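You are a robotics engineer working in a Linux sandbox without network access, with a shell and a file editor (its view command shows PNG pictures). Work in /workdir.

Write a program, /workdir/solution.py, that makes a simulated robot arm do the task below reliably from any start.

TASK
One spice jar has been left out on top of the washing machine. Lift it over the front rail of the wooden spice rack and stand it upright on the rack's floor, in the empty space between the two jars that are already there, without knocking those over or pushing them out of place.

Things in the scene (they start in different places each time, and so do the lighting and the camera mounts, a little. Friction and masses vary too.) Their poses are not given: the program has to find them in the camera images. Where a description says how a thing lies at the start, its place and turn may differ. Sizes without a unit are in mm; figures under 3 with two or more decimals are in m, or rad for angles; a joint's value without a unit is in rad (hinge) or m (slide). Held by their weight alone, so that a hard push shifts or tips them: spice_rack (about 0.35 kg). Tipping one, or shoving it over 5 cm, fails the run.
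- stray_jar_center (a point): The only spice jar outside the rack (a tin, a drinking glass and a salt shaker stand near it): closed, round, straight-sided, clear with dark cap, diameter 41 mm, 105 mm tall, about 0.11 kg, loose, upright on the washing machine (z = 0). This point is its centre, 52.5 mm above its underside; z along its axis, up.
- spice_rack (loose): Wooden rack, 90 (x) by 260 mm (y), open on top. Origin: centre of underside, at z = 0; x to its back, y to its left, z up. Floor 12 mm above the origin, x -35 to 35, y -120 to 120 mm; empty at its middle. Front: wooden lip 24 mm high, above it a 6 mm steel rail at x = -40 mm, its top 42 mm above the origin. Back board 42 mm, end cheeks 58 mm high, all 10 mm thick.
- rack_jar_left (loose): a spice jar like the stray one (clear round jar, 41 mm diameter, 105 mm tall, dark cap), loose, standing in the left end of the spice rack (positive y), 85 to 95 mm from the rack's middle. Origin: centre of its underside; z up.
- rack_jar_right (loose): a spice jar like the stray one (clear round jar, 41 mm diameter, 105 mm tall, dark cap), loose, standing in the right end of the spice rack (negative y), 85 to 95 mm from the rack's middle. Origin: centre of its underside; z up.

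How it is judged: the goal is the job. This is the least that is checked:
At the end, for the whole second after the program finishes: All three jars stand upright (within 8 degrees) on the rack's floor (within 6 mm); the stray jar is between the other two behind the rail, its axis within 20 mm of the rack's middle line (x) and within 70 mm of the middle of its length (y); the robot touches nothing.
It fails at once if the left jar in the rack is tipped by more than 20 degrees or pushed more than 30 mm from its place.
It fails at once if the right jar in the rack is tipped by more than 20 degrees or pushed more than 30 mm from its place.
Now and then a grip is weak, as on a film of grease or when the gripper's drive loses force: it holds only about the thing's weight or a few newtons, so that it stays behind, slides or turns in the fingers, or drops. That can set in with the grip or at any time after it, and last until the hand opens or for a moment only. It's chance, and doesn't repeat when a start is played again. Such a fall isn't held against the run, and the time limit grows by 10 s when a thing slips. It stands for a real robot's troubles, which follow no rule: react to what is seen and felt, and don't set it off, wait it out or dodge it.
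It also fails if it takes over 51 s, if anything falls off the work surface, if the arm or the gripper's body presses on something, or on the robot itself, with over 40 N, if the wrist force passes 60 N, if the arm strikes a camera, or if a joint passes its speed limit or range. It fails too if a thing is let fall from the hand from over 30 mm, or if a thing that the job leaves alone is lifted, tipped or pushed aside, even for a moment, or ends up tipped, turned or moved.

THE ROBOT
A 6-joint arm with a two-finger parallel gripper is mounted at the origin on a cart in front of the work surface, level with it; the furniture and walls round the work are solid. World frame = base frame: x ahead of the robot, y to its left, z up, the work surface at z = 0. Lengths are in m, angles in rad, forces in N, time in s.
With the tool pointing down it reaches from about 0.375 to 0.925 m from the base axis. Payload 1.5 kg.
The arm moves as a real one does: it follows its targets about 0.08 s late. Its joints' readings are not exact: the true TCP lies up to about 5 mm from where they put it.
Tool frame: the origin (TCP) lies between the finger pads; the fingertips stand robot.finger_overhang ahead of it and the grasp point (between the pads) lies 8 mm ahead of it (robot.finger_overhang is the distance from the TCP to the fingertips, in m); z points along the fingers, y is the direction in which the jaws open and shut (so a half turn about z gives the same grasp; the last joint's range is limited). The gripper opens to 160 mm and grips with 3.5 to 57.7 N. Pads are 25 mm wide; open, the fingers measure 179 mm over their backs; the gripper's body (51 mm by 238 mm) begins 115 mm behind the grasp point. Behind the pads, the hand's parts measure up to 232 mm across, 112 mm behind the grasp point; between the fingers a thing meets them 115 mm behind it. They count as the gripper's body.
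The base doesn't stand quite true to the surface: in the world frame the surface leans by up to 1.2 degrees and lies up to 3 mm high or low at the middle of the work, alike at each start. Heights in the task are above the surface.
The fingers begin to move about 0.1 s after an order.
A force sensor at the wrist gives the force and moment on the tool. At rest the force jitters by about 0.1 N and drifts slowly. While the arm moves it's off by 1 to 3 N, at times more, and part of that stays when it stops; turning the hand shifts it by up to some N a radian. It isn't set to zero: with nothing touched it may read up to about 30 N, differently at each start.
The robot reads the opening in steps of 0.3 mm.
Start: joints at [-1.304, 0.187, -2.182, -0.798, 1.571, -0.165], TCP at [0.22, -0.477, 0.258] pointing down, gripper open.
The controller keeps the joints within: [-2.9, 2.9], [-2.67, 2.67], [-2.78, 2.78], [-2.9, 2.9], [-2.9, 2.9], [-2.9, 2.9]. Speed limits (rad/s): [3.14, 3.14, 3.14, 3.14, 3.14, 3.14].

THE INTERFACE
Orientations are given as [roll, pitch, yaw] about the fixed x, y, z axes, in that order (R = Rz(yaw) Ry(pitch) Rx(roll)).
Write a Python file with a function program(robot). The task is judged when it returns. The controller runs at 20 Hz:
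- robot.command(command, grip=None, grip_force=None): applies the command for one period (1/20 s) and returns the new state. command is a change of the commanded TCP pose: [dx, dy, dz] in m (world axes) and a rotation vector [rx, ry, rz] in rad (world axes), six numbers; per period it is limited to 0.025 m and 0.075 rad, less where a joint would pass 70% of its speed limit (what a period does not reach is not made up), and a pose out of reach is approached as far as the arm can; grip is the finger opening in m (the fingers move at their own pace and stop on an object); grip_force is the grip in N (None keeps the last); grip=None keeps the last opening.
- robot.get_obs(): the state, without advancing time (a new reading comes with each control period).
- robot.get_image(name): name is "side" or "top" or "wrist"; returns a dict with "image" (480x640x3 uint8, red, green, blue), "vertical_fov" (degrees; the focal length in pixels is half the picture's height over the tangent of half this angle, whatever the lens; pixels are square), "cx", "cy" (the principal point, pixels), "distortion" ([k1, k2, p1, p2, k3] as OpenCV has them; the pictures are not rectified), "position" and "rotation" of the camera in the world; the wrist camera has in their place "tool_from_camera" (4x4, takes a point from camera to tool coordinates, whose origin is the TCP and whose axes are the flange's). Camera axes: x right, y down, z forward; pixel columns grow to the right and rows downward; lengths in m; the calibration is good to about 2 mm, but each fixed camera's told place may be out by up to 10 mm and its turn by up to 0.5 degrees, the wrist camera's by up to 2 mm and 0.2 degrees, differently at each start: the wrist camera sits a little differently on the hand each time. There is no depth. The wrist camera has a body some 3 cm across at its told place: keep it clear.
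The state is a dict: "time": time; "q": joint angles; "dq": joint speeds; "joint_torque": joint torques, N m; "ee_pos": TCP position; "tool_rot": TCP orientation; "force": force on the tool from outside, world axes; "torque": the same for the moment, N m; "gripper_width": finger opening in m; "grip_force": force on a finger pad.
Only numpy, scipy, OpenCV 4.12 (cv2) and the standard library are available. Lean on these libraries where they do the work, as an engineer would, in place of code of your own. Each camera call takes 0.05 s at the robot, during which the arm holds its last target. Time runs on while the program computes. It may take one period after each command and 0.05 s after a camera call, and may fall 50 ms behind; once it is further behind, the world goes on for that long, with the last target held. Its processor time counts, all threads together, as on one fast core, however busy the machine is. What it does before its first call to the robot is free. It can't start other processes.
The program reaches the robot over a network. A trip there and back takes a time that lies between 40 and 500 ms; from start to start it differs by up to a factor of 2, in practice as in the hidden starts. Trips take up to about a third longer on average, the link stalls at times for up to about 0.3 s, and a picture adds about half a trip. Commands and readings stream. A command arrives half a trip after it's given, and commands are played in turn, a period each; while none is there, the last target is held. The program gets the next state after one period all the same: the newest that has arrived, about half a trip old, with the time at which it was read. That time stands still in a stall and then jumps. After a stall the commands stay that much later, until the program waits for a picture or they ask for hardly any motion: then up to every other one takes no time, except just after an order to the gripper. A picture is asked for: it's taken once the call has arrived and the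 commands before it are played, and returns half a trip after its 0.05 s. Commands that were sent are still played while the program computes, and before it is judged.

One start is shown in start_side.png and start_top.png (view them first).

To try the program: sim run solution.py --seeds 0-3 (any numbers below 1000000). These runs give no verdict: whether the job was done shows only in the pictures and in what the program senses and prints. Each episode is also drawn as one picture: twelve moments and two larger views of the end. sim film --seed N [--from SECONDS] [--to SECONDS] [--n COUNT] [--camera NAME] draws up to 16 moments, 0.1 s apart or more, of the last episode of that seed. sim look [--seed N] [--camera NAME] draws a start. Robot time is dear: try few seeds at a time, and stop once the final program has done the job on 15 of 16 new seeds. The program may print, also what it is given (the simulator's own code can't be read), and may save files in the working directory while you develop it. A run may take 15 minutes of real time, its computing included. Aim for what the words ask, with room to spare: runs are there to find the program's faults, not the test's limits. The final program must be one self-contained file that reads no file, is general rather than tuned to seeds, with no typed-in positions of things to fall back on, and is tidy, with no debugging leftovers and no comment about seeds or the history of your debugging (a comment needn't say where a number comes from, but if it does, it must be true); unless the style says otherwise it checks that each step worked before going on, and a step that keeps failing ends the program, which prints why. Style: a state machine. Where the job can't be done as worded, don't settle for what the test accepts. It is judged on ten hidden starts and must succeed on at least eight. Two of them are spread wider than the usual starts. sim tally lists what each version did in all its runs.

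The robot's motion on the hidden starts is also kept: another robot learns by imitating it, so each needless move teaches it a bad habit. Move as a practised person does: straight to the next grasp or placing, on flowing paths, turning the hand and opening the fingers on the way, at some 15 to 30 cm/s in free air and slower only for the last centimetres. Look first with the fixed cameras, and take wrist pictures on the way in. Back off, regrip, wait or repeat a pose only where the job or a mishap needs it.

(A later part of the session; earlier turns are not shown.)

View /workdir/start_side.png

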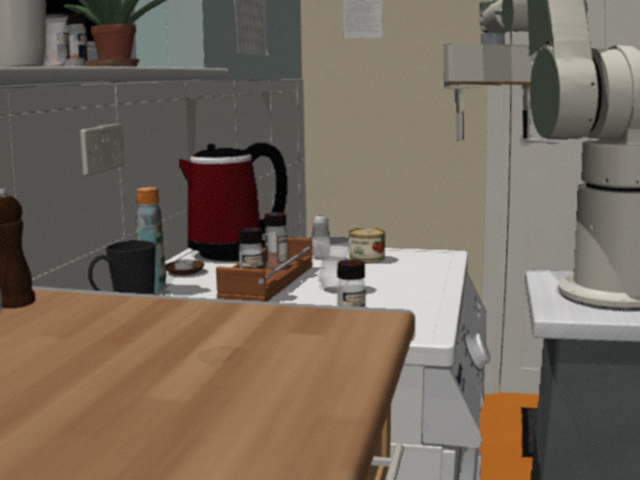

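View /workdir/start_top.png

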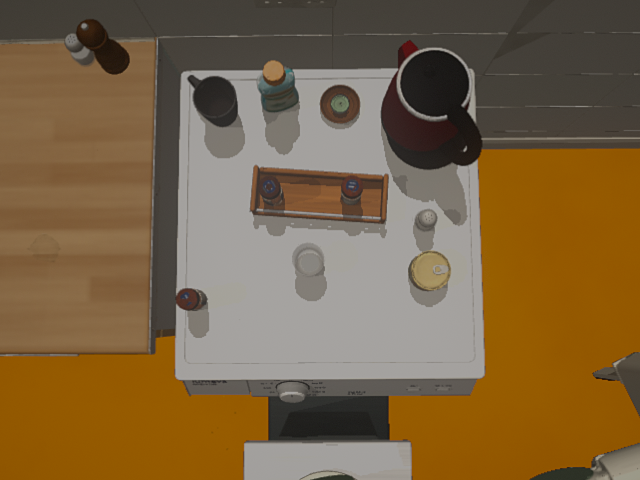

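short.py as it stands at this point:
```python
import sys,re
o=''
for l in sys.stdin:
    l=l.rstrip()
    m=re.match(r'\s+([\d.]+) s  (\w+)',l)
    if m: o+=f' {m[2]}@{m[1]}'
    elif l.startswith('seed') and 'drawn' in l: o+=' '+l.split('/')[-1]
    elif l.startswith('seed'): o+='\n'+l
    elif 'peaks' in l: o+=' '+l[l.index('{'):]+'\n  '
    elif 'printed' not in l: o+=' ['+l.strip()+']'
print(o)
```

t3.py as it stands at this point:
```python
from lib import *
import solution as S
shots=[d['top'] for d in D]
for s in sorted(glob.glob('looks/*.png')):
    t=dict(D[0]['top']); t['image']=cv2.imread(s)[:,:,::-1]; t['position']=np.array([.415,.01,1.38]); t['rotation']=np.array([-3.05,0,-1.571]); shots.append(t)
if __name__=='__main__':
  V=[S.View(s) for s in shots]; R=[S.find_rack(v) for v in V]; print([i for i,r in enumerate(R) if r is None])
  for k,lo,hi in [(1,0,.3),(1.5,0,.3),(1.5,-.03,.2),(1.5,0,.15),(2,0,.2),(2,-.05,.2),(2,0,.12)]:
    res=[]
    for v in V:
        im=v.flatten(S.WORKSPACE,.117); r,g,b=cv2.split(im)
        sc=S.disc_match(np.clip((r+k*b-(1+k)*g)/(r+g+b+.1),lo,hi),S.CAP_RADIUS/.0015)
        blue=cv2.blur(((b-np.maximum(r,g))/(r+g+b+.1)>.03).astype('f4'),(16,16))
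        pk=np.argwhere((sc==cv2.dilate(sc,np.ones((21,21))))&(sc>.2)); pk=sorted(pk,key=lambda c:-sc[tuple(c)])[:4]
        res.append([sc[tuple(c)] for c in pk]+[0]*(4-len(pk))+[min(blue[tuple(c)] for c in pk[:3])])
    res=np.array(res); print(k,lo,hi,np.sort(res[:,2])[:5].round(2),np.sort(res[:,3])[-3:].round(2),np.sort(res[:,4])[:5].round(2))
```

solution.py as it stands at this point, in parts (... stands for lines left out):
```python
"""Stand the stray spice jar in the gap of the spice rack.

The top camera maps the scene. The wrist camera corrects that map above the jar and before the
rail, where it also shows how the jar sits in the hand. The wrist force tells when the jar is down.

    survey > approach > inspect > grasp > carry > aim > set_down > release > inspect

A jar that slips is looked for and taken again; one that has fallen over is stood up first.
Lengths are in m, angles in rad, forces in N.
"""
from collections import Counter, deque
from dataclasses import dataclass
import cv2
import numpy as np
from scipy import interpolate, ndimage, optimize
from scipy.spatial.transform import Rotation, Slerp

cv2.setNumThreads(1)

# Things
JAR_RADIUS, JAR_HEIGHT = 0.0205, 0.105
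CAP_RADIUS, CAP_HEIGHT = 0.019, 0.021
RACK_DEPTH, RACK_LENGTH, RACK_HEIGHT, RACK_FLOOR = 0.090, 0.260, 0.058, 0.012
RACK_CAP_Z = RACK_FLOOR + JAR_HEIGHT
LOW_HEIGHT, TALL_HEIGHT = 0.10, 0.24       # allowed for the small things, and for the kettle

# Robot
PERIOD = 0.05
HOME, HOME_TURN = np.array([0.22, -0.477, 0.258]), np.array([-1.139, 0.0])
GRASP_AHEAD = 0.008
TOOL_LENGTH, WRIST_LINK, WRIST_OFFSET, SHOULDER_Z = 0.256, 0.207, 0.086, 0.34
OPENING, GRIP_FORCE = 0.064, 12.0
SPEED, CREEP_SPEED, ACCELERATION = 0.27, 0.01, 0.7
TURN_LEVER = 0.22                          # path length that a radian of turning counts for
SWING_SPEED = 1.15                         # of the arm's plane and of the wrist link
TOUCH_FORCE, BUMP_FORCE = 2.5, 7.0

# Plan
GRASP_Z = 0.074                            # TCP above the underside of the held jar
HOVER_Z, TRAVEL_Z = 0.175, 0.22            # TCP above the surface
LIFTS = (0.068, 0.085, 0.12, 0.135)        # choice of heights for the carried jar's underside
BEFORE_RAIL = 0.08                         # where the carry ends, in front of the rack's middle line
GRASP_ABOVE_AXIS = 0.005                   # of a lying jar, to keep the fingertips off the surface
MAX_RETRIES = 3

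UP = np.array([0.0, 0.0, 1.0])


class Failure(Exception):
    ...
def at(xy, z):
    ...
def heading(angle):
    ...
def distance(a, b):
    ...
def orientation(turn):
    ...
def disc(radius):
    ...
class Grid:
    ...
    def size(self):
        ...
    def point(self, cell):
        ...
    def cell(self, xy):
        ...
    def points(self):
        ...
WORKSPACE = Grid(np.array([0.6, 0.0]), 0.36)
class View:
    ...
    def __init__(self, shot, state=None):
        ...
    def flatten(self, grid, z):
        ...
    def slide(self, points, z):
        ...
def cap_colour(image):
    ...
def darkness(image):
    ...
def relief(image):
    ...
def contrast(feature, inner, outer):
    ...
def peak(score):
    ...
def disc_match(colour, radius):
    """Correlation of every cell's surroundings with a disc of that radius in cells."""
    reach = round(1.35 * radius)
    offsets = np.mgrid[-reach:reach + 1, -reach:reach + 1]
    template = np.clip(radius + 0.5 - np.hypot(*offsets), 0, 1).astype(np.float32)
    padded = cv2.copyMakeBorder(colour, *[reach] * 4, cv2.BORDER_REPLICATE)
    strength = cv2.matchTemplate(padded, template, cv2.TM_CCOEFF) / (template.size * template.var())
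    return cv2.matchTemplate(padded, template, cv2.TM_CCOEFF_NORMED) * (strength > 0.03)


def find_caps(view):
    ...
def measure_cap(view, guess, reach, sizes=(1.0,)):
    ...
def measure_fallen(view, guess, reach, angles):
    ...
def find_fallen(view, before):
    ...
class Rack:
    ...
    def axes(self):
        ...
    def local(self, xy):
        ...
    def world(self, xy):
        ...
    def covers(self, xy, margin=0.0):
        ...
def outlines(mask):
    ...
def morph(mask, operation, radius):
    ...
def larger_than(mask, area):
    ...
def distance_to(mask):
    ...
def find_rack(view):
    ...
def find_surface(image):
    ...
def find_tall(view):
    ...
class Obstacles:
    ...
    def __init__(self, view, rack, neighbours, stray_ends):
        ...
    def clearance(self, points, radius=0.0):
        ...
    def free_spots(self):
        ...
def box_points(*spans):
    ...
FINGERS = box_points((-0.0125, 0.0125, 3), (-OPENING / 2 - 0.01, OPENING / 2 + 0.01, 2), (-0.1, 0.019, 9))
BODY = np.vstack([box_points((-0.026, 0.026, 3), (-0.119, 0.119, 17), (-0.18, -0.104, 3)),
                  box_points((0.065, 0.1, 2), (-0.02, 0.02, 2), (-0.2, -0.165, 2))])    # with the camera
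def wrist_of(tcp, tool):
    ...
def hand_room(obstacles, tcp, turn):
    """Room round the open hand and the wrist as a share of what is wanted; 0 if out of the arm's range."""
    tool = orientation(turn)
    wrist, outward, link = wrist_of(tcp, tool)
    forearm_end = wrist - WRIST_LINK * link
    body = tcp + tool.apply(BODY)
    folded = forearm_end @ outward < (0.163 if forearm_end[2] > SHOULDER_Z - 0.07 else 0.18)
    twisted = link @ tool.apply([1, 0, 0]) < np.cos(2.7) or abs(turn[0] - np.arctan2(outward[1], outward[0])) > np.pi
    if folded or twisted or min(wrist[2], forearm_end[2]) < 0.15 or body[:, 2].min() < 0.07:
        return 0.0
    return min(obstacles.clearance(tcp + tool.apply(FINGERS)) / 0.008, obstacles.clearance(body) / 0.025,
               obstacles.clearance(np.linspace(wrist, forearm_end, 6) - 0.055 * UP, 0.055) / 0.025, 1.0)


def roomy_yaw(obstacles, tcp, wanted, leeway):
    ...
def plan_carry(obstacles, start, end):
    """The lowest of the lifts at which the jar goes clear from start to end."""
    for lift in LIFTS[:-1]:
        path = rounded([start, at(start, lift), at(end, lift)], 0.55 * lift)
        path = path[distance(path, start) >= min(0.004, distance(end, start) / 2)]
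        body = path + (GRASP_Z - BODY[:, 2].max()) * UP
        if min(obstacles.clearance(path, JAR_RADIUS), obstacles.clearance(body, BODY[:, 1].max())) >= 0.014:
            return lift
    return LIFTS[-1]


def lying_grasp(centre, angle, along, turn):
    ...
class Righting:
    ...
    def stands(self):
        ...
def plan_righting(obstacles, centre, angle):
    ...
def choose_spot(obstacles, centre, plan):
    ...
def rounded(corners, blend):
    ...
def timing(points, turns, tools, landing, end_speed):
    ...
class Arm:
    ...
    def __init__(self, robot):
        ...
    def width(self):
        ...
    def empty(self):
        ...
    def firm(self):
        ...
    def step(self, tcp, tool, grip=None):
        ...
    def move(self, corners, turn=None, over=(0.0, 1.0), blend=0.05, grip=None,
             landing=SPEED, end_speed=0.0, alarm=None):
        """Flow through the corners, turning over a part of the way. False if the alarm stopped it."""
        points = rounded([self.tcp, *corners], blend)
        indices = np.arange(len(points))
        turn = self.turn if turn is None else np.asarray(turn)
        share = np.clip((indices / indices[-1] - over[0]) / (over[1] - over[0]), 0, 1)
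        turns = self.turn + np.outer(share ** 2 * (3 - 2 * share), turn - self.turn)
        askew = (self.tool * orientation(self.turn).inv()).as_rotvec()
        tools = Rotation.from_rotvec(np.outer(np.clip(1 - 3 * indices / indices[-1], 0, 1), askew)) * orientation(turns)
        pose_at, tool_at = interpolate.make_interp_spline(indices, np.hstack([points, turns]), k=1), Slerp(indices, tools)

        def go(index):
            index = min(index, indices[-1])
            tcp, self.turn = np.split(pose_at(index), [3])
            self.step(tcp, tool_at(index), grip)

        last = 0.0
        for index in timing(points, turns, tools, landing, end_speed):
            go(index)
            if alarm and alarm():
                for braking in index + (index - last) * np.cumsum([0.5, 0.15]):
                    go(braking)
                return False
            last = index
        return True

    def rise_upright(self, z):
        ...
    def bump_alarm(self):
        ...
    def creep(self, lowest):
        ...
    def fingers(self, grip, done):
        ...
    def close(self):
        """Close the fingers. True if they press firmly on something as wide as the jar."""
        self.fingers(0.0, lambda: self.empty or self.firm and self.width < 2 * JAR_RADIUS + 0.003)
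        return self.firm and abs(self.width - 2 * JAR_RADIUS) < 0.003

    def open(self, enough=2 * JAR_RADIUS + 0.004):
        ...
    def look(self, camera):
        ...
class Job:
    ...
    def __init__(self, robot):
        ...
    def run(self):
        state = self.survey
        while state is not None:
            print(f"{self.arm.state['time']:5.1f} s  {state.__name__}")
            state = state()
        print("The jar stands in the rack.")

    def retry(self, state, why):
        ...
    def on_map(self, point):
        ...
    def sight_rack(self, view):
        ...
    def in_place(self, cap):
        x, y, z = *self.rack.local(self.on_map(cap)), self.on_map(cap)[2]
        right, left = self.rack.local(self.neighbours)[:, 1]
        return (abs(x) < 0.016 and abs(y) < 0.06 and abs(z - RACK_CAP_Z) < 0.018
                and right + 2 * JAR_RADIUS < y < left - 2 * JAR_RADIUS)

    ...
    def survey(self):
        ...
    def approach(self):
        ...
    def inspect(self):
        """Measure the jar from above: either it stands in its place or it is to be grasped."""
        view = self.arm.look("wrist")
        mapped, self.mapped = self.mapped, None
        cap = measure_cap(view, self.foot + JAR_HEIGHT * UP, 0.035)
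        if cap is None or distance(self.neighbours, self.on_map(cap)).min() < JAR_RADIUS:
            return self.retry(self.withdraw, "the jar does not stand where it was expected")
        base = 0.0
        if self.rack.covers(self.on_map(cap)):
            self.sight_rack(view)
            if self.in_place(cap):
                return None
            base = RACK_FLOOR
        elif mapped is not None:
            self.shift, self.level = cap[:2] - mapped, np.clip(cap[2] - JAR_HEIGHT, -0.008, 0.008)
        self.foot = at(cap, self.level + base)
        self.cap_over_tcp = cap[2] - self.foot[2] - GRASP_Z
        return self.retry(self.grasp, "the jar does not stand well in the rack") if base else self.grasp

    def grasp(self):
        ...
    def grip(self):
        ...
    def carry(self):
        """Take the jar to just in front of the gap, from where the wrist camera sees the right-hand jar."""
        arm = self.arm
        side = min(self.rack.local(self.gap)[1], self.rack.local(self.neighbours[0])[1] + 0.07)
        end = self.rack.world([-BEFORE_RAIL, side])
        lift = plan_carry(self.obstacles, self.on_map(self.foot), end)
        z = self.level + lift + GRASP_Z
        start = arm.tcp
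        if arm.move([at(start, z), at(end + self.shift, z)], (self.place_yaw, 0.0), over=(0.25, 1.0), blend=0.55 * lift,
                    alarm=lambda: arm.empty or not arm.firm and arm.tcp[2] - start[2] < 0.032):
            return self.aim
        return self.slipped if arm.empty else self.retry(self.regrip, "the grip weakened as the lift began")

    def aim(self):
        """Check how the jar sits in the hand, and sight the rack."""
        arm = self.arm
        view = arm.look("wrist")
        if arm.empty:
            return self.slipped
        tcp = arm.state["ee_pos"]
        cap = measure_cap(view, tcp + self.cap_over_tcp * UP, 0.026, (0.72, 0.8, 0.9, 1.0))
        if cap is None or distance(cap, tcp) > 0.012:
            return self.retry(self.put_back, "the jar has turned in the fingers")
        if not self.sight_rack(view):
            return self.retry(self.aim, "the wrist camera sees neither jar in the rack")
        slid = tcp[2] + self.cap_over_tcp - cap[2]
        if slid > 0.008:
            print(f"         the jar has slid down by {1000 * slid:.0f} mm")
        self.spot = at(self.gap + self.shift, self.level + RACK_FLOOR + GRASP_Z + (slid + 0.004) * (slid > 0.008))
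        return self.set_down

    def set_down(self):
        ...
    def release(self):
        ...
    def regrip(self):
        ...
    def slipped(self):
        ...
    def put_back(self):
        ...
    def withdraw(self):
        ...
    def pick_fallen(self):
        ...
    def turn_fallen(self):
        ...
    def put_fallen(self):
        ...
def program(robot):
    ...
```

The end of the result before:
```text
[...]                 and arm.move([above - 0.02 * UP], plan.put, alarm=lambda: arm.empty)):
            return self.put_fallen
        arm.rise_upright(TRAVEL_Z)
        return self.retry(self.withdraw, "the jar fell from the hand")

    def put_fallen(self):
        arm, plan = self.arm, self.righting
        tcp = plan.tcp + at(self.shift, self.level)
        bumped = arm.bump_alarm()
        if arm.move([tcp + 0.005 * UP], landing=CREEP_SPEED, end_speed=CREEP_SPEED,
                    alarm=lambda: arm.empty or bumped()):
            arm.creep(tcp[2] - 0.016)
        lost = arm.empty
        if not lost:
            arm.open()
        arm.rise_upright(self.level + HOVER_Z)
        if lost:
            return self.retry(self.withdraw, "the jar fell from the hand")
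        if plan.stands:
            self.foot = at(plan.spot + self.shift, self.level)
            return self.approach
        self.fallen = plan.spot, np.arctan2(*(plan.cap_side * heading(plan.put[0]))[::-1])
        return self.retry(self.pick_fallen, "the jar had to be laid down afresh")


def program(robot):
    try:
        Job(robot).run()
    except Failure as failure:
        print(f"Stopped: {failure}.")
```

```bash
cd /workdir; cat > t9.py <<'E'
from solution import *
import pickle,glob
np.set_printoptions(suppress=True,linewidth=170,precision=1)
A=[]
for f in sorted(glob.glob('logs/*.pkl')):
    log,pics=pickle.load(open(f,'rb'))
    if pics[-1][0]!='wrist' or len(pics)<4: continue
    top=View([p for p in pics if p[0]=='top'][0][1]); r=find_rack(top)
    nb=sorted([c for c in find_caps(top) if r.covers(c)],key=lambda c:r.local(c)[1])
    fine=[measure_cap(top,c,.004) for c in nb]
    if any(c is None for c in fine): print('nofine',f); continue
    fine=[top.slide(c,.117) for c in fine]
    v=View(*pics[-1][1:]); tcp=pics[-1][2]['ee_pos']; m=measure_cap(v,at(tcp,.122),.02)
    if m is None or not r.covers(m): continue
    sh=m[:2]-r.world([0,r.local(nb)[:,1].mean()]); W=[measure_cap(v,at(c[:2]+sh,.122),.016) for c in nb]
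    va=View(*pics[-2][1:]); ta=pics[-2][2]['ee_pos']; h=measure_cap(va,ta+.031*UP,.026,(.72,.8,.9,1))
    if W[0] is None or W[1] is None or h is None: print('miss',f); continue
    y=lambda c:r.local(v.slide(c,.122))[1]
    A.append(1000*np.array([y(W[1])-y(W[0]),y(W[1])-y(W[0])-np.diff(r.local(nb)[:,1])[0],y(W[1])-y(W[0])-np.diff(r.local(fine)[:,1])[0],y(m)-(y(W[0])+y(W[1]))/2,*((h-ta)[:2]@r.axes),(h-ta)[2],*(r.local(fine)-r.local(nb))[:,1]])); print(f,A[-1])
print(np.mean(A,0),np.std(A,0))
E
python3 t9.py
```

```text
logs/00227.pkl [167.1  -3.1  -3.7   3.4   0.9   0.4  31.2  -0.3   0.4]
logs/01954.pkl [174.8  -5.2  -4.6   2.9  -0.6  -1.8  38.9   0.1  -0.5]
logs/07679.pkl [158.   -2.6  -3.2   1.    0.2   0.   37.4   0.2   0.8]
logs/07765.pkl [161.6  -4.   -4.3   1.1   0.4   0.1  30.5  -0.1   0.3]
logs/12477.pkl [139.7  -4.5  -5.1  -0.5  -0.6  -3.5  37.4  -0.7  -0.1]
logs/16061.pkl [179.4  -3.8  -3.2  -1.2   1.1  -2.8  37.8   0.2  -0.4]
logs/38192.pkl [139.   -3.7  -3.6   2.6  -0.9  -0.3  18.3  -0.3  -0.3]
logs/40848.pkl [107.2  -2.5  -2.2   1.6  -1.4  -0.2  31.7   0.5   0.3]
logs/46492.pkl [116.6  -1.   -1.6   3.4   1.5  -0.4  33.   -0.6   0. ]
logs/53376.pkl [91.3 -0.6 -1.1  1.6  0.1 -1.8 37.2  0.3  0.8]
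logs/55779.pkl [159.8  -2.9  -4.    2.8   0.7  -0.6  33.5  -0.4   0.8]
logs/57880.pkl [172.8  -5.2  -4.2   4.5  -1.5   0.2  31.3   0.7  -0.3]
logs/60222.pkl [141.   -3.2  -2.2   0.9   1.   -1.7  31.5   0.3  -0.7]
logs/78277.pkl [132.4  -0.4  -0.6   2.5  -0.   -0.   33.5   0.2   0.4]
logs/79240.pkl [146.3  -1.7  -2.2  -0.   -0.8  -1.1  34.3  -0.5  -0. ]
logs/83726.pkl [163.   -4.1  -4.2   1.   -0.3  -1.4  36.4  -0.6  -0.6]
logs/85571.pkl [165.4  -2.6  -3.4   1.8  -0.7  -0.1  31.5  -0.6   0.2]
logs/88068.pkl [146.4  -3.   -2.9   3.   -0.6  -0.9  18.4   0.5   0.3]
[147.9  -3.   -3.1   1.8  -0.1  -0.9  32.4  -0.1   0.1] [23.5  1.4  1.2  1.4  0.9  1.1  5.6  0.4  0.5]
```

```bash
cd /workdir; python3 - <<'E'
s=open('solution.py').read()
def rep(a,b):
    global s
    assert s.count(a)==1,(s.count(a),a); s=s.replace(a,b)
rep("CAP_HEIGHT = 0.019,","CAP_HEIGHT = 0.0194,")
rep('''        x, y, z = *self.rack.local(self.on_map(cap)), self.on_map(cap)[2]
        right, left = self.rack.local(self.neighbours)[:, 1]
        return (abs(x) < 0.016 and abs(y) < 0.06 and abs(z - RACK_CAP_Z) < 0.018
                and right + 2 * JAR_RADIUS < y < left - 2 * JAR_RADIUS)
''','''        """Whether this is the cap of a jar that stands in the gap, leaning on nothing."""
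        cap = self.on_map(cap)
        x, y = self.rack.local(cap)
        right, left = self.rack.local(self.neighbours)[:, 1]
        free = abs(y - (right + left) / 2) < max(0.007, (left - right) / 2 - 2 * JAR_RADIUS - 0.005)
        return free and abs(x) < 0.016 and abs(y) < 0.06 and abs(cap[2] - RACK_CAP_Z) < 0.018
''')
rep("survey > approach > inspect > grasp > carry","survey > approach > inspect > grasp > grip > carry")
rep('''        tools = Rotation.from_rotvec(np.outer(np.clip(1 - 3 * indices / indices[-1], 0, 1), askew)) * orientation(turns)
        pose_at, tool_at = interpolate.make_interp_spline(indices, np.hstack([points, turns]), k=1), Slerp(indices, tools)
''','''        tools = Rotation.from_rotvec(np.outer(np.clip(1 - 3 * progress, 0, 1), askew)) * orientation(turns)
        pose_at = interpolate.make_interp_spline(indices, np.hstack([points, turns]), k=1)
        tool_at = Slerp(indices, tools)
''')
rep('''        indices = np.arange(len(points))
''','''        indices, progress = np.arange(len(points)), np.linspace(0, 1, len(points))
''')
rep("(indices / indices[-1] - over[0])","(progress - over[0])")
rep('''        if arm.move([at(start, z), at(end + self.shift, z)], (self.place_yaw, 0.0), over=(0.25, 1.0), blend=0.55 * lift,
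                    alarm=lambda: arm.empty or not arm.firm and arm.tcp[2] - start[2] < 0.032):
''','''        if arm.move([at(start, z), at(end + self.shift, z)], (self.place_yaw, 0.0),
                    over=(0.25, 1.0), blend=LIFT_BLEND * lift,
                    alarm=lambda: arm.empty or (not arm.firm and arm.tcp[2] - start[2] < 0.032)):
''')
rep("at(end, lift)], 0.55 * lift)","at(end, lift)], LIFT_BLEND * lift)")
rep("BEFORE_RAIL = ","LIFT_BLEND = 0.55                          # share of the lift that curves into the carry\nBEFORE_RAIL = ")
rep("self.empty or self.firm and self.width < 2 * JAR_RADIUS + 0.003)","self.empty or (self.firm and self.width < 2 * JAR_RADIUS + 0.003))")
rep('''        if slid > 0.008:
            print(f"         the jar has slid down by {1000 * slid:.0f} mm")
        self.spot = at(self.gap + self.shift, self.level + RACK_FLOOR + GRASP_Z + (slid + 0.004) * (slid > 0.008))
''','''        self.spot = at(self.gap + self.shift, self.level + RACK_FLOOR + GRASP_Z)
        if slid > 0.008:
            print(f"         the jar has slid down by {1000 * slid:.0f} mm")
            self.spot += (slid + 0.004) * UP
''')
rep('''    twisted = link @ tool.apply([1, 0, 0]) < np.cos(2.7) or abs(''','''    twisted = (link @ tool.apply([1, 0, 0]) < np.cos(2.7)
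               or abs(''')
rep("outward[0])) > np.pi\n","outward[0])) > np.pi)\n")
rep('''        print("The jar stands in the rack.")''','''        print("Done: the jar stands in the rack.")''')
rep('''            if self.in_place(cap):
                return None
''','''            if self.in_place(cap):
                x, y = 1000 * (self.on_map(cap)[:2] - self.gap) @ self.rack.axes
                print(f"         the jar is {x:+.0f} mm (x), {y:+.0f} mm (y) from the middle of the gap")
                return None
''')
open('solution.py','w').write(s)
E
awk 'length>120' solution.py; python3 -m pyflakes solution.py 2>&1|head; python3 t6.py | grep -E "Counter|Error" ; python3 t9.py | tail -1; sim run solution.py --seeds 1000-1007 | python3 short.py
```

```text
Counter({0.068: 46, 0.12: 39, 0.135: 9, 0.085: 3})
[147.9  -3.   -3.1   1.8  -0.2   0.8  29.3  -0.1  -0. ] [23.5  1.5  1.2  1.5  0.9  1.1  5.8  0.5  0.5]

seed 1000: ran (11.94 s, 0.24 s of it while the program computed) {'wrist_N': 12.66, 'joint_speed': 0.33}
   survey@0.0 approach@0.2 inspect@3.7 grasp@4.0 grip@4.9 carry@5.3 aim@6.7 set_down@7.0 release@9.0 inspect@10.2 [the jar is +0 mm (x), -1 mm (y) from the middle of the gap] [Done: the jar stands in the rack.]
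seed 1001: ran (11.55 s, 0.23 s of it while the program computed) {'wrist_N': 14.17, 'joint_speed': 0.36}
   survey@0.0 approach@0.2 inspect@3.0 grasp@3.5 grip@4.4 carry@4.8 aim@6.0 set_down@6.5 release@8.6 inspect@9.8 [the jar is +2 mm (x), -0 mm (y) from the middle of the gap] [Done: the jar stands in the rack.]
seed 1002: ran (12.03 s, 0.24 s of it while the program computed) {'wrist_N': 10.14, 'joint_speed': 0.4}
   survey@0.0 approach@0.2 inspect@3.3 grasp@3.5 grip@4.5 carry@4.9 aim@6.7 set_down@7.1 release@9.2 inspect@10.4 [the jar is +0 mm (x), +2 mm (y) from the middle of the gap] [Done: the jar stands in the rack.]
seed 1003: ran (11.48 s, 0.24 s of it while the program computed) {'wrist_N': 12.52, 'joint_speed': 0.34}
   survey@0.0 approach@0.2 inspect@3.3 grasp@3.6 grip@4.5 carry@5.0 aim@6.1 set_down@6.4 release@8.6 inspect@9.8 [the jar is +0 mm (x), +2 mm (y) from the middle of the gap] [Done: the jar stands in the rack.]
seed 1004: ran (14.01 s, 0.19 s of it while the program computed) {'wrist_N': 10.48, 'joint_speed': 0.29}
   survey@0.0 approach@0.2 inspect@3.1 grasp@3.4 grip@4.3 carry@4.8 slipped@5.5 [the jar slipped from the hand] approach@5.5 inspect@6.3 grasp@6.6 grip@7.5 carry@7.9 aim@8.9 set_down@9.3 release@11.2 inspect@12.3 [the jar is +0 mm (x), +2 mm (y) from the middle of the gap] [Done: the jar stands in the rack.]
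seed 1005: ran (11.22 s, 0.22 s of it while the program computed) {'wrist_N': 13.47, 'joint_speed': 0.27}
   survey@0.0 approach@0.2 inspect@2.7 grasp@3.1 grip@4.0 carry@4.5 aim@6.1 set_down@6.5 release@8.3 inspect@9.5 [the jar is -1 mm (x), +1 mm (y) from the middle of the gap] [Done: the jar stands in the rack.]
seed 1006: ran (11.16 s, 0.22 s of it while the program computed) {'wrist_N': 10.51, 'joint_speed': 0.37}
   survey@0.0 approach@0.3 inspect@2.5 grasp@2.8 grip@3.7 carry@4.2 aim@5.9 set_down@6.2 release@8.2 inspect@9.4 [the jar is +2 mm (x), +1 mm (y) from the middle of the gap] [Done: the jar stands in the rack.]
seed 1007: ran (12.11 s, 0.22 s of it while the program computed) {'wrist_N': 14.12, 'joint_speed': 0.37}
   survey@0.0 approach@0.3 inspect@3.0 grasp@3.5 grip@4.4 carry@5.0 aim@6.6 set_down@7.1 release@8.8 inspect@10.1 [the jar is -0 mm (x), +2 mm (y) from the middle of the gap] [Done: the jar stands in the rack.] film_59_1000.png film_59_1001.png film_59_1002.png film_59_1003.png film_59_1004.png film_59_1005.png film_59_1006.png film_59_1007.png [8 run]
Traceback (most recent call last):
  File "/workdir/t6.py", line 29, in <module>
    p=plan_pick(ob,*f); print('  ',p, p and plan_stand(ob,f[0],*p,np.sign(np.cos(p[1][0]-f[1]))),time.process_time()-t0)
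      ^^^^^^^^^
NameError: name 'plan_pick' is not defined
```

```bash
cd /workdir; sim run solution.py --seeds 1008-1015 | python3 short.py; python3 - <<'E'
import cv2,glob,numpy as np
ims=[]
for s in range(1000,1016):
    im=cv2.imread(sorted(glob.glob(f'pics/film_*_{s}.png'))[-1])[675:]
    im=np.hstack([im[:,150:450],im[50:400,750:1070].repeat(1,0) if False else cv2.resize(im[40:370,750:1080],(450,450))])
    im=cv2.resize(im,(650,390),interpolation=cv2.INTER_AREA); cv2.putText(im,str(s),(5,25),0,.8,(0,160,0),2); ims.append(im)
for k in (0,1):
    g=ims[k*8:k*8+8]+[ims[0]*0]
    cv2.imwrite('ab'[k]+'.png',np.vstack([np.hstack(g[i:i+3]) for i in (0,3,6)]))
E
sim tally | tail -8
```

View /workdir/a.png

View /workdir/b.png

```text

seed 1008: ran (10.94 s, 0.23 s of it while the program computed) {'wrist_N': 9.77, 'joint_speed': 0.26}
   survey@0.0 approach@0.2 inspect@2.8 grasp@3.4 grip@4.3 carry@4.7 aim@6.0 set_down@6.3 release@8.1 inspect@9.3 [the jar is +1 mm (x), -1 mm (y) from the middle of the gap] [Done: the jar stands in the rack.]
seed 1009: ran (12.15 s, 0.22 s of it while the program computed) {'wrist_N': 15.31, 'joint_speed': 0.28}
   survey@0.0 approach@0.3 inspect@2.6 grasp@3.0 grip@3.9 carry@4.5 aim@6.3 set_down@6.7 release@9.1 inspect@10.3 [the jar is +1 mm (x), +3 mm (y) from the middle of the gap] [Done: the jar stands in the rack.]
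seed 1010: ran (11.64 s, 0.23 s of it while the program computed) {'wrist_N': 15.13, 'joint_speed': 0.29}
   survey@0.0 approach@0.3 inspect@2.2 grasp@2.7 grip@3.6 carry@4.1 aim@5.9 set_down@6.3 release@8.4 inspect@9.7 [the jar is -1 mm (x), +2 mm (y) from the middle of the gap] [Done: the jar stands in the rack.]
seed 1011: ran (13.55 s, 0.23 s of it while the program computed) {'wrist_N': 18.89, 'joint_speed': 0.4}
   survey@0.0 approach@0.3 inspect@3.7 grasp@4.2 grip@5.1 carry@5.8 aim@7.5 set_down@8.0 release@10.3 inspect@11.6 [the jar is +0 mm (x), -2 mm (y) from the middle of the gap] [Done: the jar stands in the rack.]
seed 1012: ran (12.45 s, 0.23 s of it while the program computed) {'wrist_N': 19.57, 'joint_speed': 0.33}
   survey@0.0 approach@0.3 inspect@2.7 grasp@3.2 grip@4.1 carry@4.7 aim@6.4 set_down@6.9 release@9.2 inspect@10.5 [the jar is +2 mm (x), +1 mm (y) from the middle of the gap] [Done: the jar stands in the rack.]
seed 1013: ran (11.43 s, 0.21 s of it while the program computed) {'wrist_N': 15.87, 'joint_speed': 0.35}
   survey@0.0 approach@0.3 inspect@2.7 grasp@3.2 grip@4.0 carry@4.7 aim@5.7 set_down@6.2 release@8.2 inspect@9.5 [the jar is +1 mm (x), -0 mm (y) from the middle of the gap] [Done: the jar stands in the rack.]
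seed 1014: ran (11.62 s, 0.2 s of it while the program computed) {'wrist_N': 15.7, 'joint_speed': 0.3}
   survey@0.0 approach@0.2 inspect@2.8 grasp@3.2 grip@4.1 carry@4.6 aim@6.1 set_down@6.5 release@8.6 inspect@9.8 [the jar is -0 mm (x), +2 mm (y) from the middle of the gap] [Done: the jar stands in the rack.]
seed 1015: ran (28.69 s, 0.77 s of it while the program computed) {'wrist_N': 5.29, 'joint_speed': 0.31}
   survey@0.0 approach@0.2 inspect@3.7 [the jar does not stand where it was expected] withdraw@4.2 survey@7.7 approach@8.0 inspect@11.5 [the jar does not stand where it was expected] withdraw@11.8 survey@15.2 approach@15.7 inspect@19.1 [the jar does not stand where it was expected] withdraw@19.4 survey@22.9 approach@23.4 inspect@26.9 [Stopped: the jar does not stand where it was expected.] film_67_1008.png film_67_1009.png film_67_1010.png film_67_1011.png film_67_1012.png film_67_1013.png film_67_1014.png film_67_1015.png [8 run]
version 7, dev.py: 6 runs, on seeds 16-21; peak wrist force 64 N, highest fall 868 mm, largest shift of a thing to be left alone 144 mm
version 8, dev.py: 2 runs, on seeds 17,19; peak wrist force 21 N, highest fall 69 mm, largest shift of a thing to be left alone 37 mm
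version 9, dev2.py: 2 runs, on seeds 22-23; peak wrist force 17 N, highest fall 1 mm, largest shift of a thing to be left alone 0 mm
version 10, dev3.py: 2 runs, on seeds 24-25; peak wrist force 15 N, highest fall 75 mm, largest shift of a thing to be left alone 0 mm
version 11, dev.py: 3 runs, on seeds 17,19,26; peak wrist force 24 N, highest fall 45 mm, largest shift of a thing to be left alone 0 mm
version 12, dev2.py: 1 runs, on seeds 27; peak wrist force 13 N, highest fall 0 mm, largest shift of a thing to be left alone 0 mm
version 13, dev3.py: 1 runs, on seeds 28; peak wrist force 17 N, highest fall 0 mm, largest shift of a thing to be left alone 0 mm
version 14, solution.py as it stands: 16 runs, on seeds 1000-1015; peak wrist force 20 N, highest fall 0 mm, largest shift of a thing to be left alone 1 mm
```

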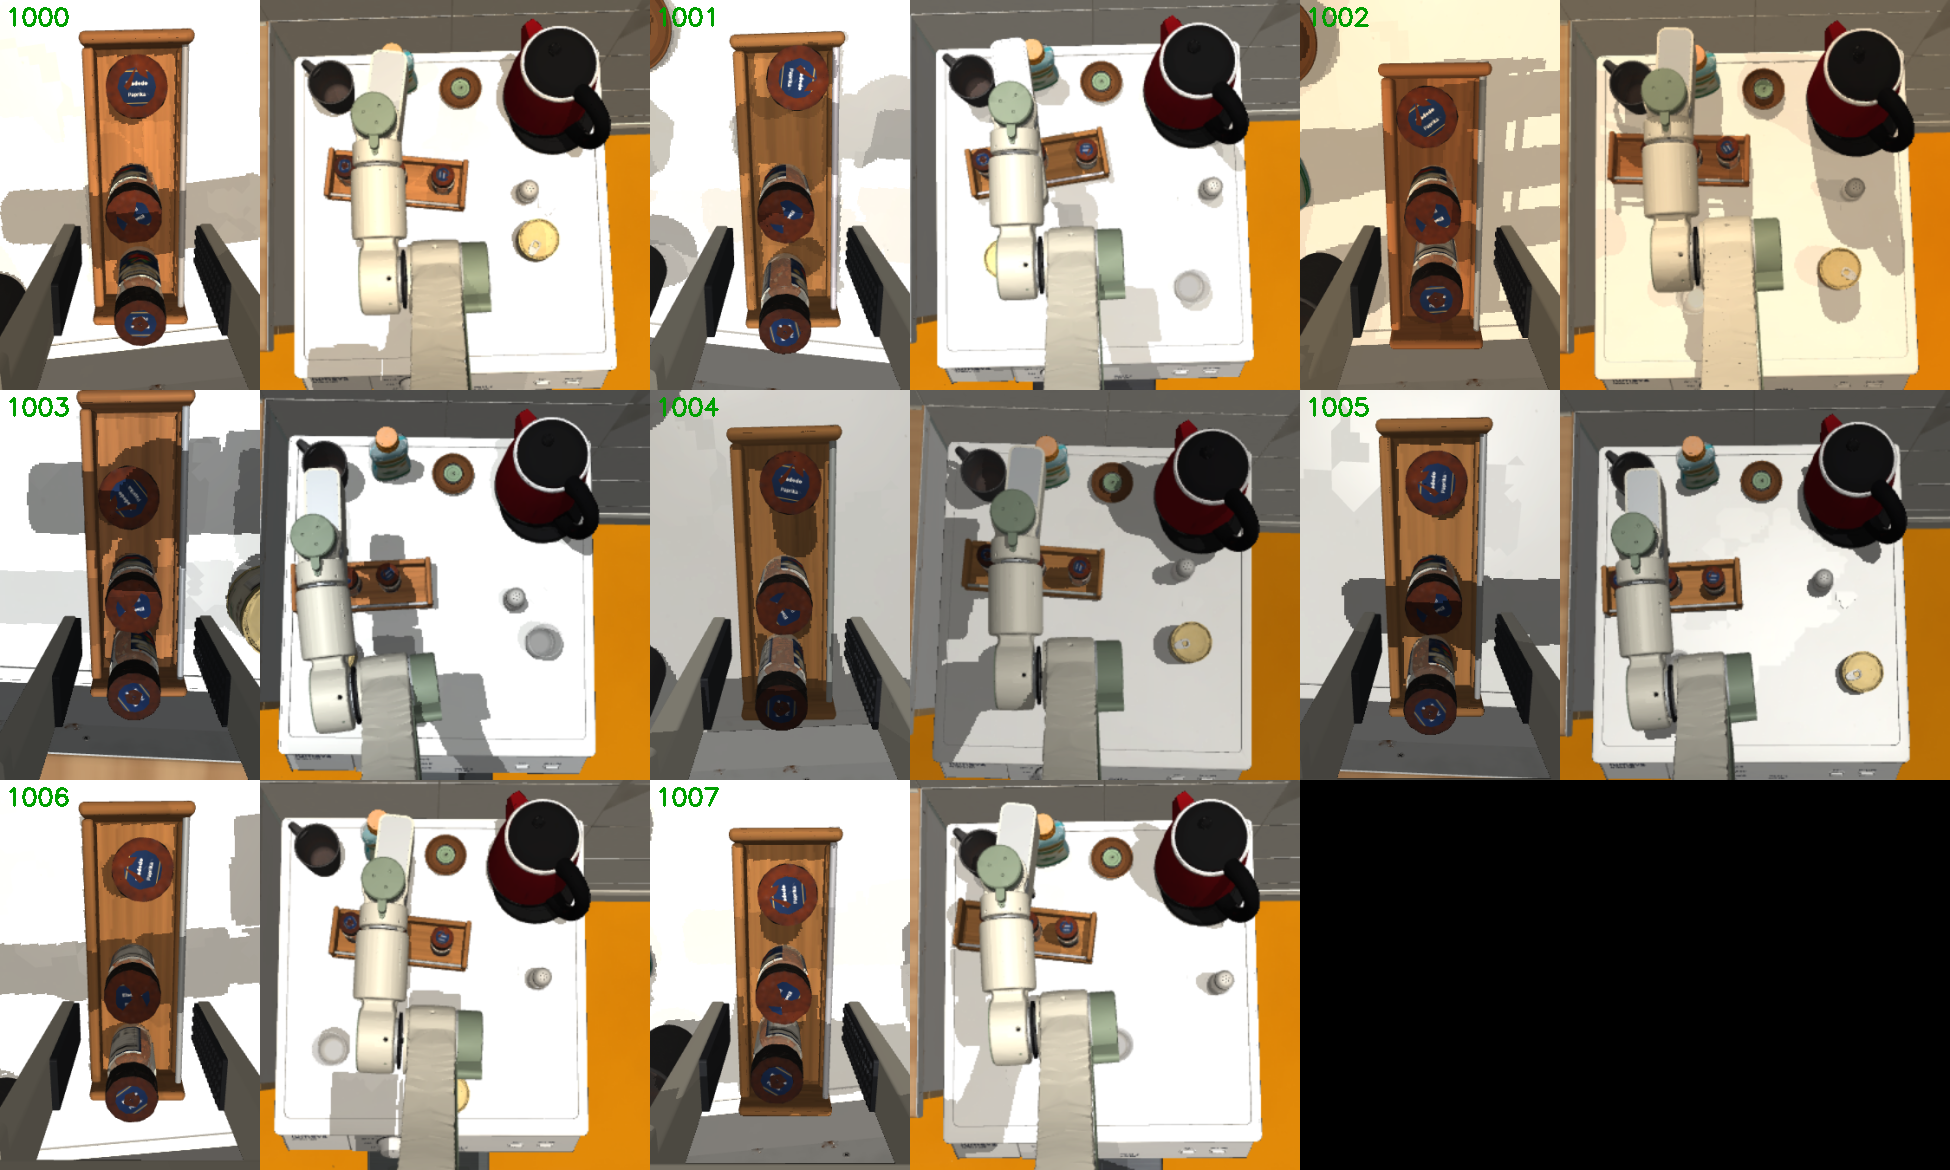

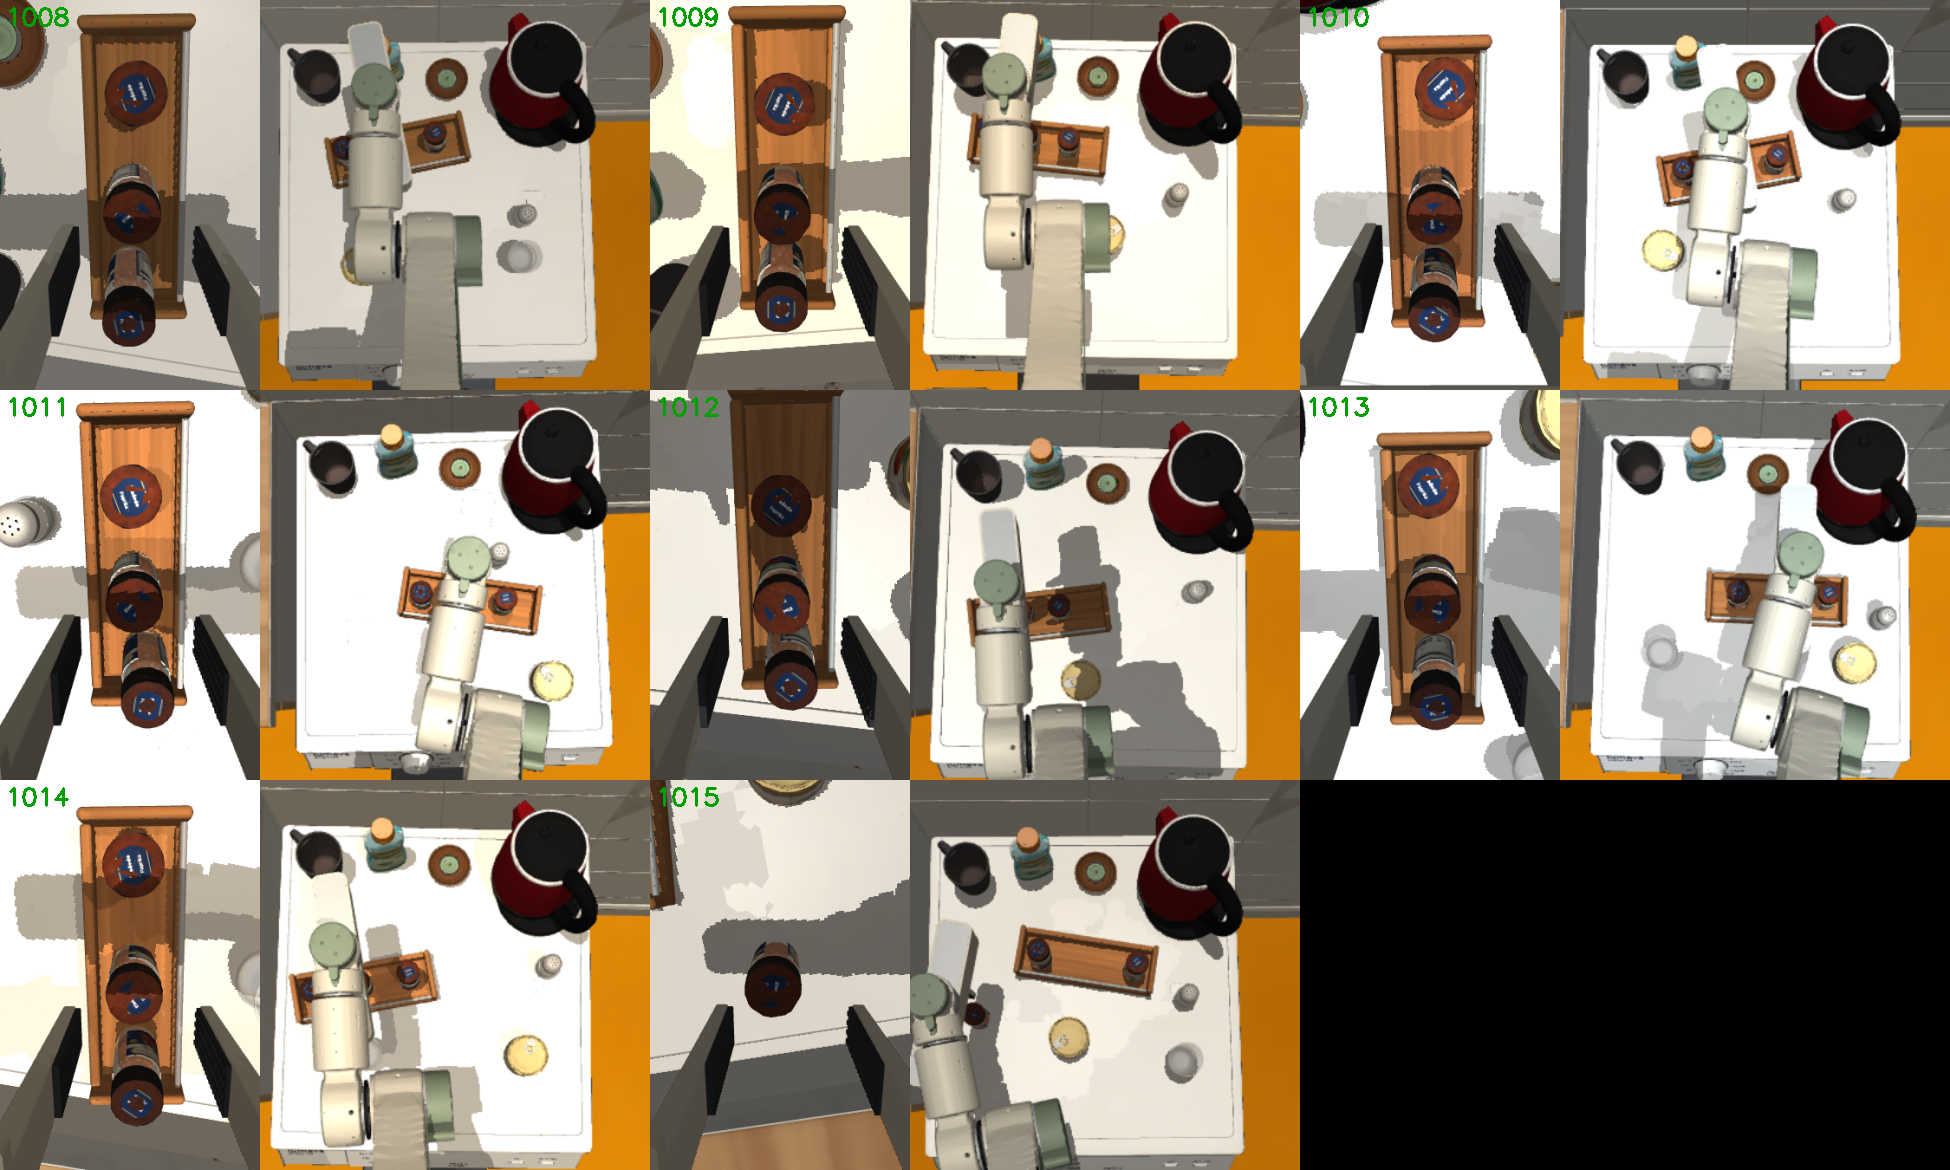

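```bash
cd /workdir; sim tally | cut -c1-200; (cat solution.py tail.py; echo "MAX_RETRIES=0") > dev.py; sim run dev.py --seeds 1015 | python3 short.py; cat > t10.py <<'E'
from solution import *
import pickle,glob,os
f=max(glob.glob('logs/*'),key=os.path.getmtime); print(f)
log,pics=pickle.load(open(f,'rb')); v=View(*pics[1][1:]); g=Grid(pics[1][2]['ee_pos'],.06,.0005); im=v.flatten(g,.105)
c=cv2.GaussianBlur(cap_colour(im),(0,0),1.2); print(disc_match(c,38.8).max(), pics[1][1]['image'][225:250,310:335].reshape(-1,3).mean(0),pics[1][1]['image'][225:250,310:335].reshape(-1,3).std(0))
cv2.imwrite('a.png',np.hstack([pics[1][1]['image'][:,:,::-1]]+[cv2.resize(np.clip(x,0,255).astype('u1'),(480,480)) for x in (im[...,::-1]*800,np.dstack([(c+.03)*1100]*3))]))
E
python3 t10.py
```

View /workdir/a.png

```text
versions 1-2: 16 runs
version 3, probe.py: 2 runs, on seeds 0,14; peak wrist force 1 N, highest fall 0 mm, largest shift of a thing to be left alone 0 mm
version 4, dev.py: 4 runs, on seeds 0-3; peak wrist force 19 N, highest fall 0 mm, largest shift of a thing to be left alone 0 mm
version 5, dev.py: 6 runs, on seeds 4-9; peak wrist force 5 N, highest fall 694 mm, largest shift of a thing to be left alone 224 mm
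version 6, dev.py: 6 runs, on seeds 10-15; peak wrist force 20 N, highest fall 0 mm, largest shift of a thing to be left alone 0 mm
version 7, dev.py: 6 runs, on seeds 16-21; peak wrist force 64 N, highest fall 868 mm, largest shift of a thing to be left alone 144 mm
version 8, dev.py: 2 runs, on seeds 17,19; peak wrist force 21 N, highest fall 69 mm, largest shift of a thing to be left alone 37 mm
version 9, dev2.py: 2 runs, on seeds 22-23; peak wrist force 17 N, highest fall 1 mm, largest shift of a thing to be left alone 0 mm
version 10, dev3.py: 2 runs, on seeds 24-25; peak wrist force 15 N, highest fall 75 mm, largest shift of a thing to be left alone 0 mm
version 11, dev.py: 3 runs, on seeds 17,19,26; peak wrist force 24 N, highest fall 45 mm, largest shift of a thing to be left alone 0 mm
version 12, dev2.py: 1 runs, on seeds 27; peak wrist force 13 N, highest fall 0 mm, largest shift of a thing to be left alone 0 mm
version 13, dev3.py: 1 runs, on seeds 28; peak wrist force 17 N, highest fall 0 mm, largest shift of a thing to be left alone 0 mm
version 14, solution.py as it stands: 16 runs, on seeds 1000-1015; peak wrist force 20 N, highest fall 0 mm, largest shift of a thing to be left alone 1 mm

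seed 1015: ran (5.6 s, 0.22 s of it while the program computed) {'wrist_N': 5.14, 'joint_speed': 0.31}
   survey@0.0 approach@0.2 inspect@3.7 [Stopped: the jar does not stand where it was expected.] [LOG 23401] film_68_1015.png [1 run]
logs/23401.pkl
0.0 [55.7376 51.5328 50.544 ] [8.01887437 8.02591578 8.73073101]
```

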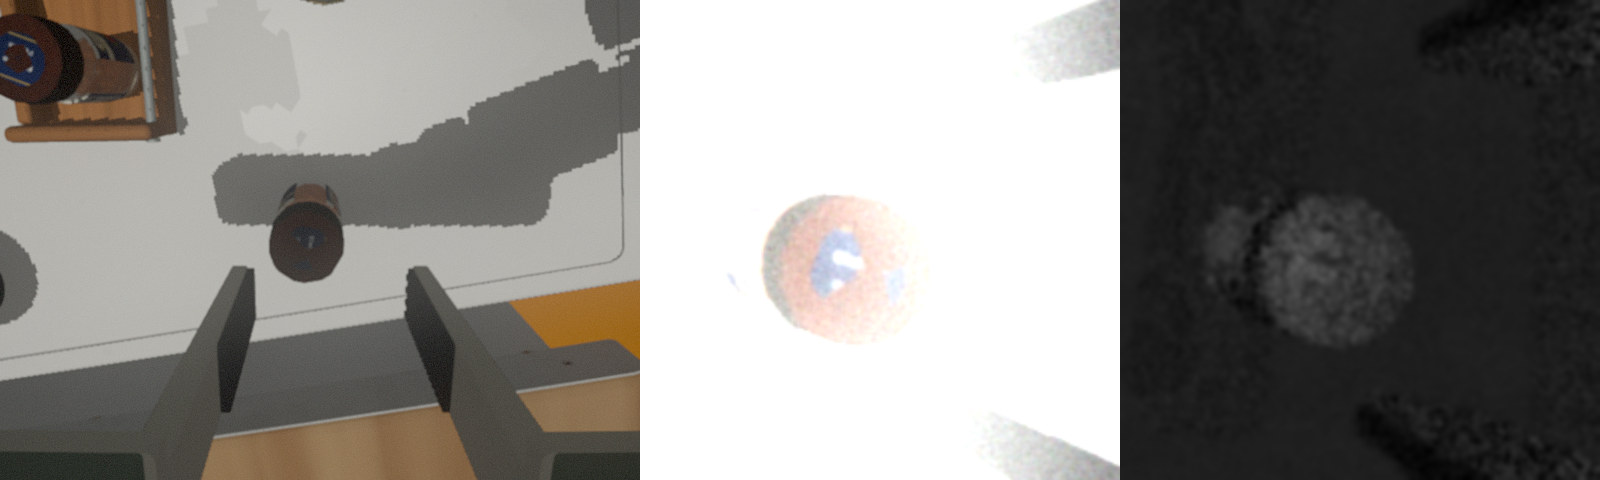

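```bash
cd /workdir; cat > t11.py <<'E'
from t3 import shots
from solution import *
import pickle,glob,sys
rng=np.random.default_rng(0)
def deg(s,gain,veil):
    s=dict(s); im=s['image']*gain+veil*np.array([1,.98,.92])+rng.normal(0,2.5,s['image'].shape); s['image']=np.clip(im,0,255).astype('u1'); return s
cases=[]; neg=[]
for f in sorted(glob.glob('logs/*.pkl')):
    log,pics=pickle.load(open(f,'rb'))
    for n,s,o in pics:
        if n!='wrist': continue
        v=View(s,o); t=o['ee_pos']; tool=Rotation.from_euler('xyz',o['tool_rot'])
        if abs(o['gripper_width']-.0406)<.001:
            G=[('held',t+.031*UP,.026,(.72,.8,.9,1)),('nb',at(t+tool.apply([.065,-.08,0]),.117),.03,(1,))]
        else: G=[('hover',at(t,.11),.035,(1,))]
        for k,*a in G:
            c=measure_cap(v,*a)
            (cases if c is not None else neg).append((k,s,o,a,c,f))
print(len(cases),'none:',[(k,f[5:10],round(o['time'])) for k,s,o,a,c,f in neg])
for gain,veil in [(1,0),(.5,0),(.8,30),(.7,55)]:
    for kind in ('hover','held','nb'):
        E=[];miss=0
        for k,s,o,a,c,f in cases:
            if k!=kind: continue
            d=measure_cap(View(deg(s,gain,veil),o),*a)
            if d is None: miss+=1
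            else: E.append([distance(c,d),d[2]-c[2]])
        E=np.array(E)*1000; print(gain,veil,kind,'miss',miss,'of',miss+len(E),'xy max %.1f z mean %.1f max %.1f'%(E[:,0].max(),E[:,1].mean(),abs(E[:,1]).max()))
    bad=[];err=[]
    for i,s in enumerate(shots[::2]):
        v0=View(s); r0=find_rack(v0); v=View(deg(s,gain,veil)); r=find_rack(v); caps=find_caps(v)
        if r is None: bad.append((i,'rack'))
        elif sum(r.covers(c) for c in caps)!=2 or len(caps)!=3: bad.append((i,len(caps)))
        else: err.append(abs(r0.local(r.centre)[0]))
    print('   top bad',bad,'rack x err',np.sort(err)[-3:].round(4))
E
sed -i 's/(strength > 0.03)/(strength > 0.006)/' solution.py; python3 t11.py
```

```text
93 none: [('nb', '01954', 7), ('hover', '07679', 6), ('hover', '07679', 13), ('hover', '07679', 25), ('nb', '12477', 7), ('nb', '16061', 7), ('hover', '20995', 7), ('hover', '34673', 9), ('hover', '49480', 8), ('hover', '49480', 12), ('hover', '53636', 7), ('hover', '57397', 8), ('hover', '60222', 9), ('hover', '60222', 17), ('hover', '60222', 28), ('hover', '61722', 7), ('hover', '70723', 7), ('hover', '75540', 8), ('nb', '83726', 7), ('hover', '86515', 6), ('hover', '86515', 9), ('hover', '93142', 8)]
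1 0 hover miss 0 of 55 xy max 0.8 z mean -0.2 max 2.9
1 0 held miss 0 of 21 xy max 0.4 z mean -0.1 max 0.6
1 0 nb miss 0 of 17 xy max 0.8 z mean -0.2 max 1.8
   top bad [] rack x err [0.0003 0.0004 0.0005]
0.5 0 hover miss 0 of 55 xy max 1.2 z mean -0.5 max 3.8
0.5 0 held miss 0 of 21 xy max 1.0 z mean -0.5 max 2.4
0.5 0 nb miss 0 of 17 xy max 1.1 z mean -0.1 max 2.3
   top bad [(16, 2), (44, 2)] rack x err [0.0007 0.0008 0.0008]
0.8 30 hover miss 0 of 55 xy max 1.4 z mean -0.7 max 3.1
0.8 30 held miss 0 of 21 xy max 1.0 z mean -0.5 max 2.2
0.8 30 nb miss 0 of 17 xy max 0.8 z mean -0.8 max 1.9
   top bad [(16, 2)] rack x err [0.0008 0.0008 0.0008]
0.7 55 hover miss 1 of 55 xy max 1.7 z mean -0.8 max 4.6
0.7 55 held miss 0 of 21 xy max 1.2 z mean -0.4 max 1.5
0.7 55 nb miss 0 of 17 xy max 0.8 z mean -0.7 max 1.9
   top bad [(12, 2), (16, 0), (22, 2), (23, 'rack'), (25, 1), (28, 2), (29, 'rack'), (32, 'rack'), (36, 1), (42, 1), (44, 0)] rack x err [0.0021 0.0033 0.0046]
```

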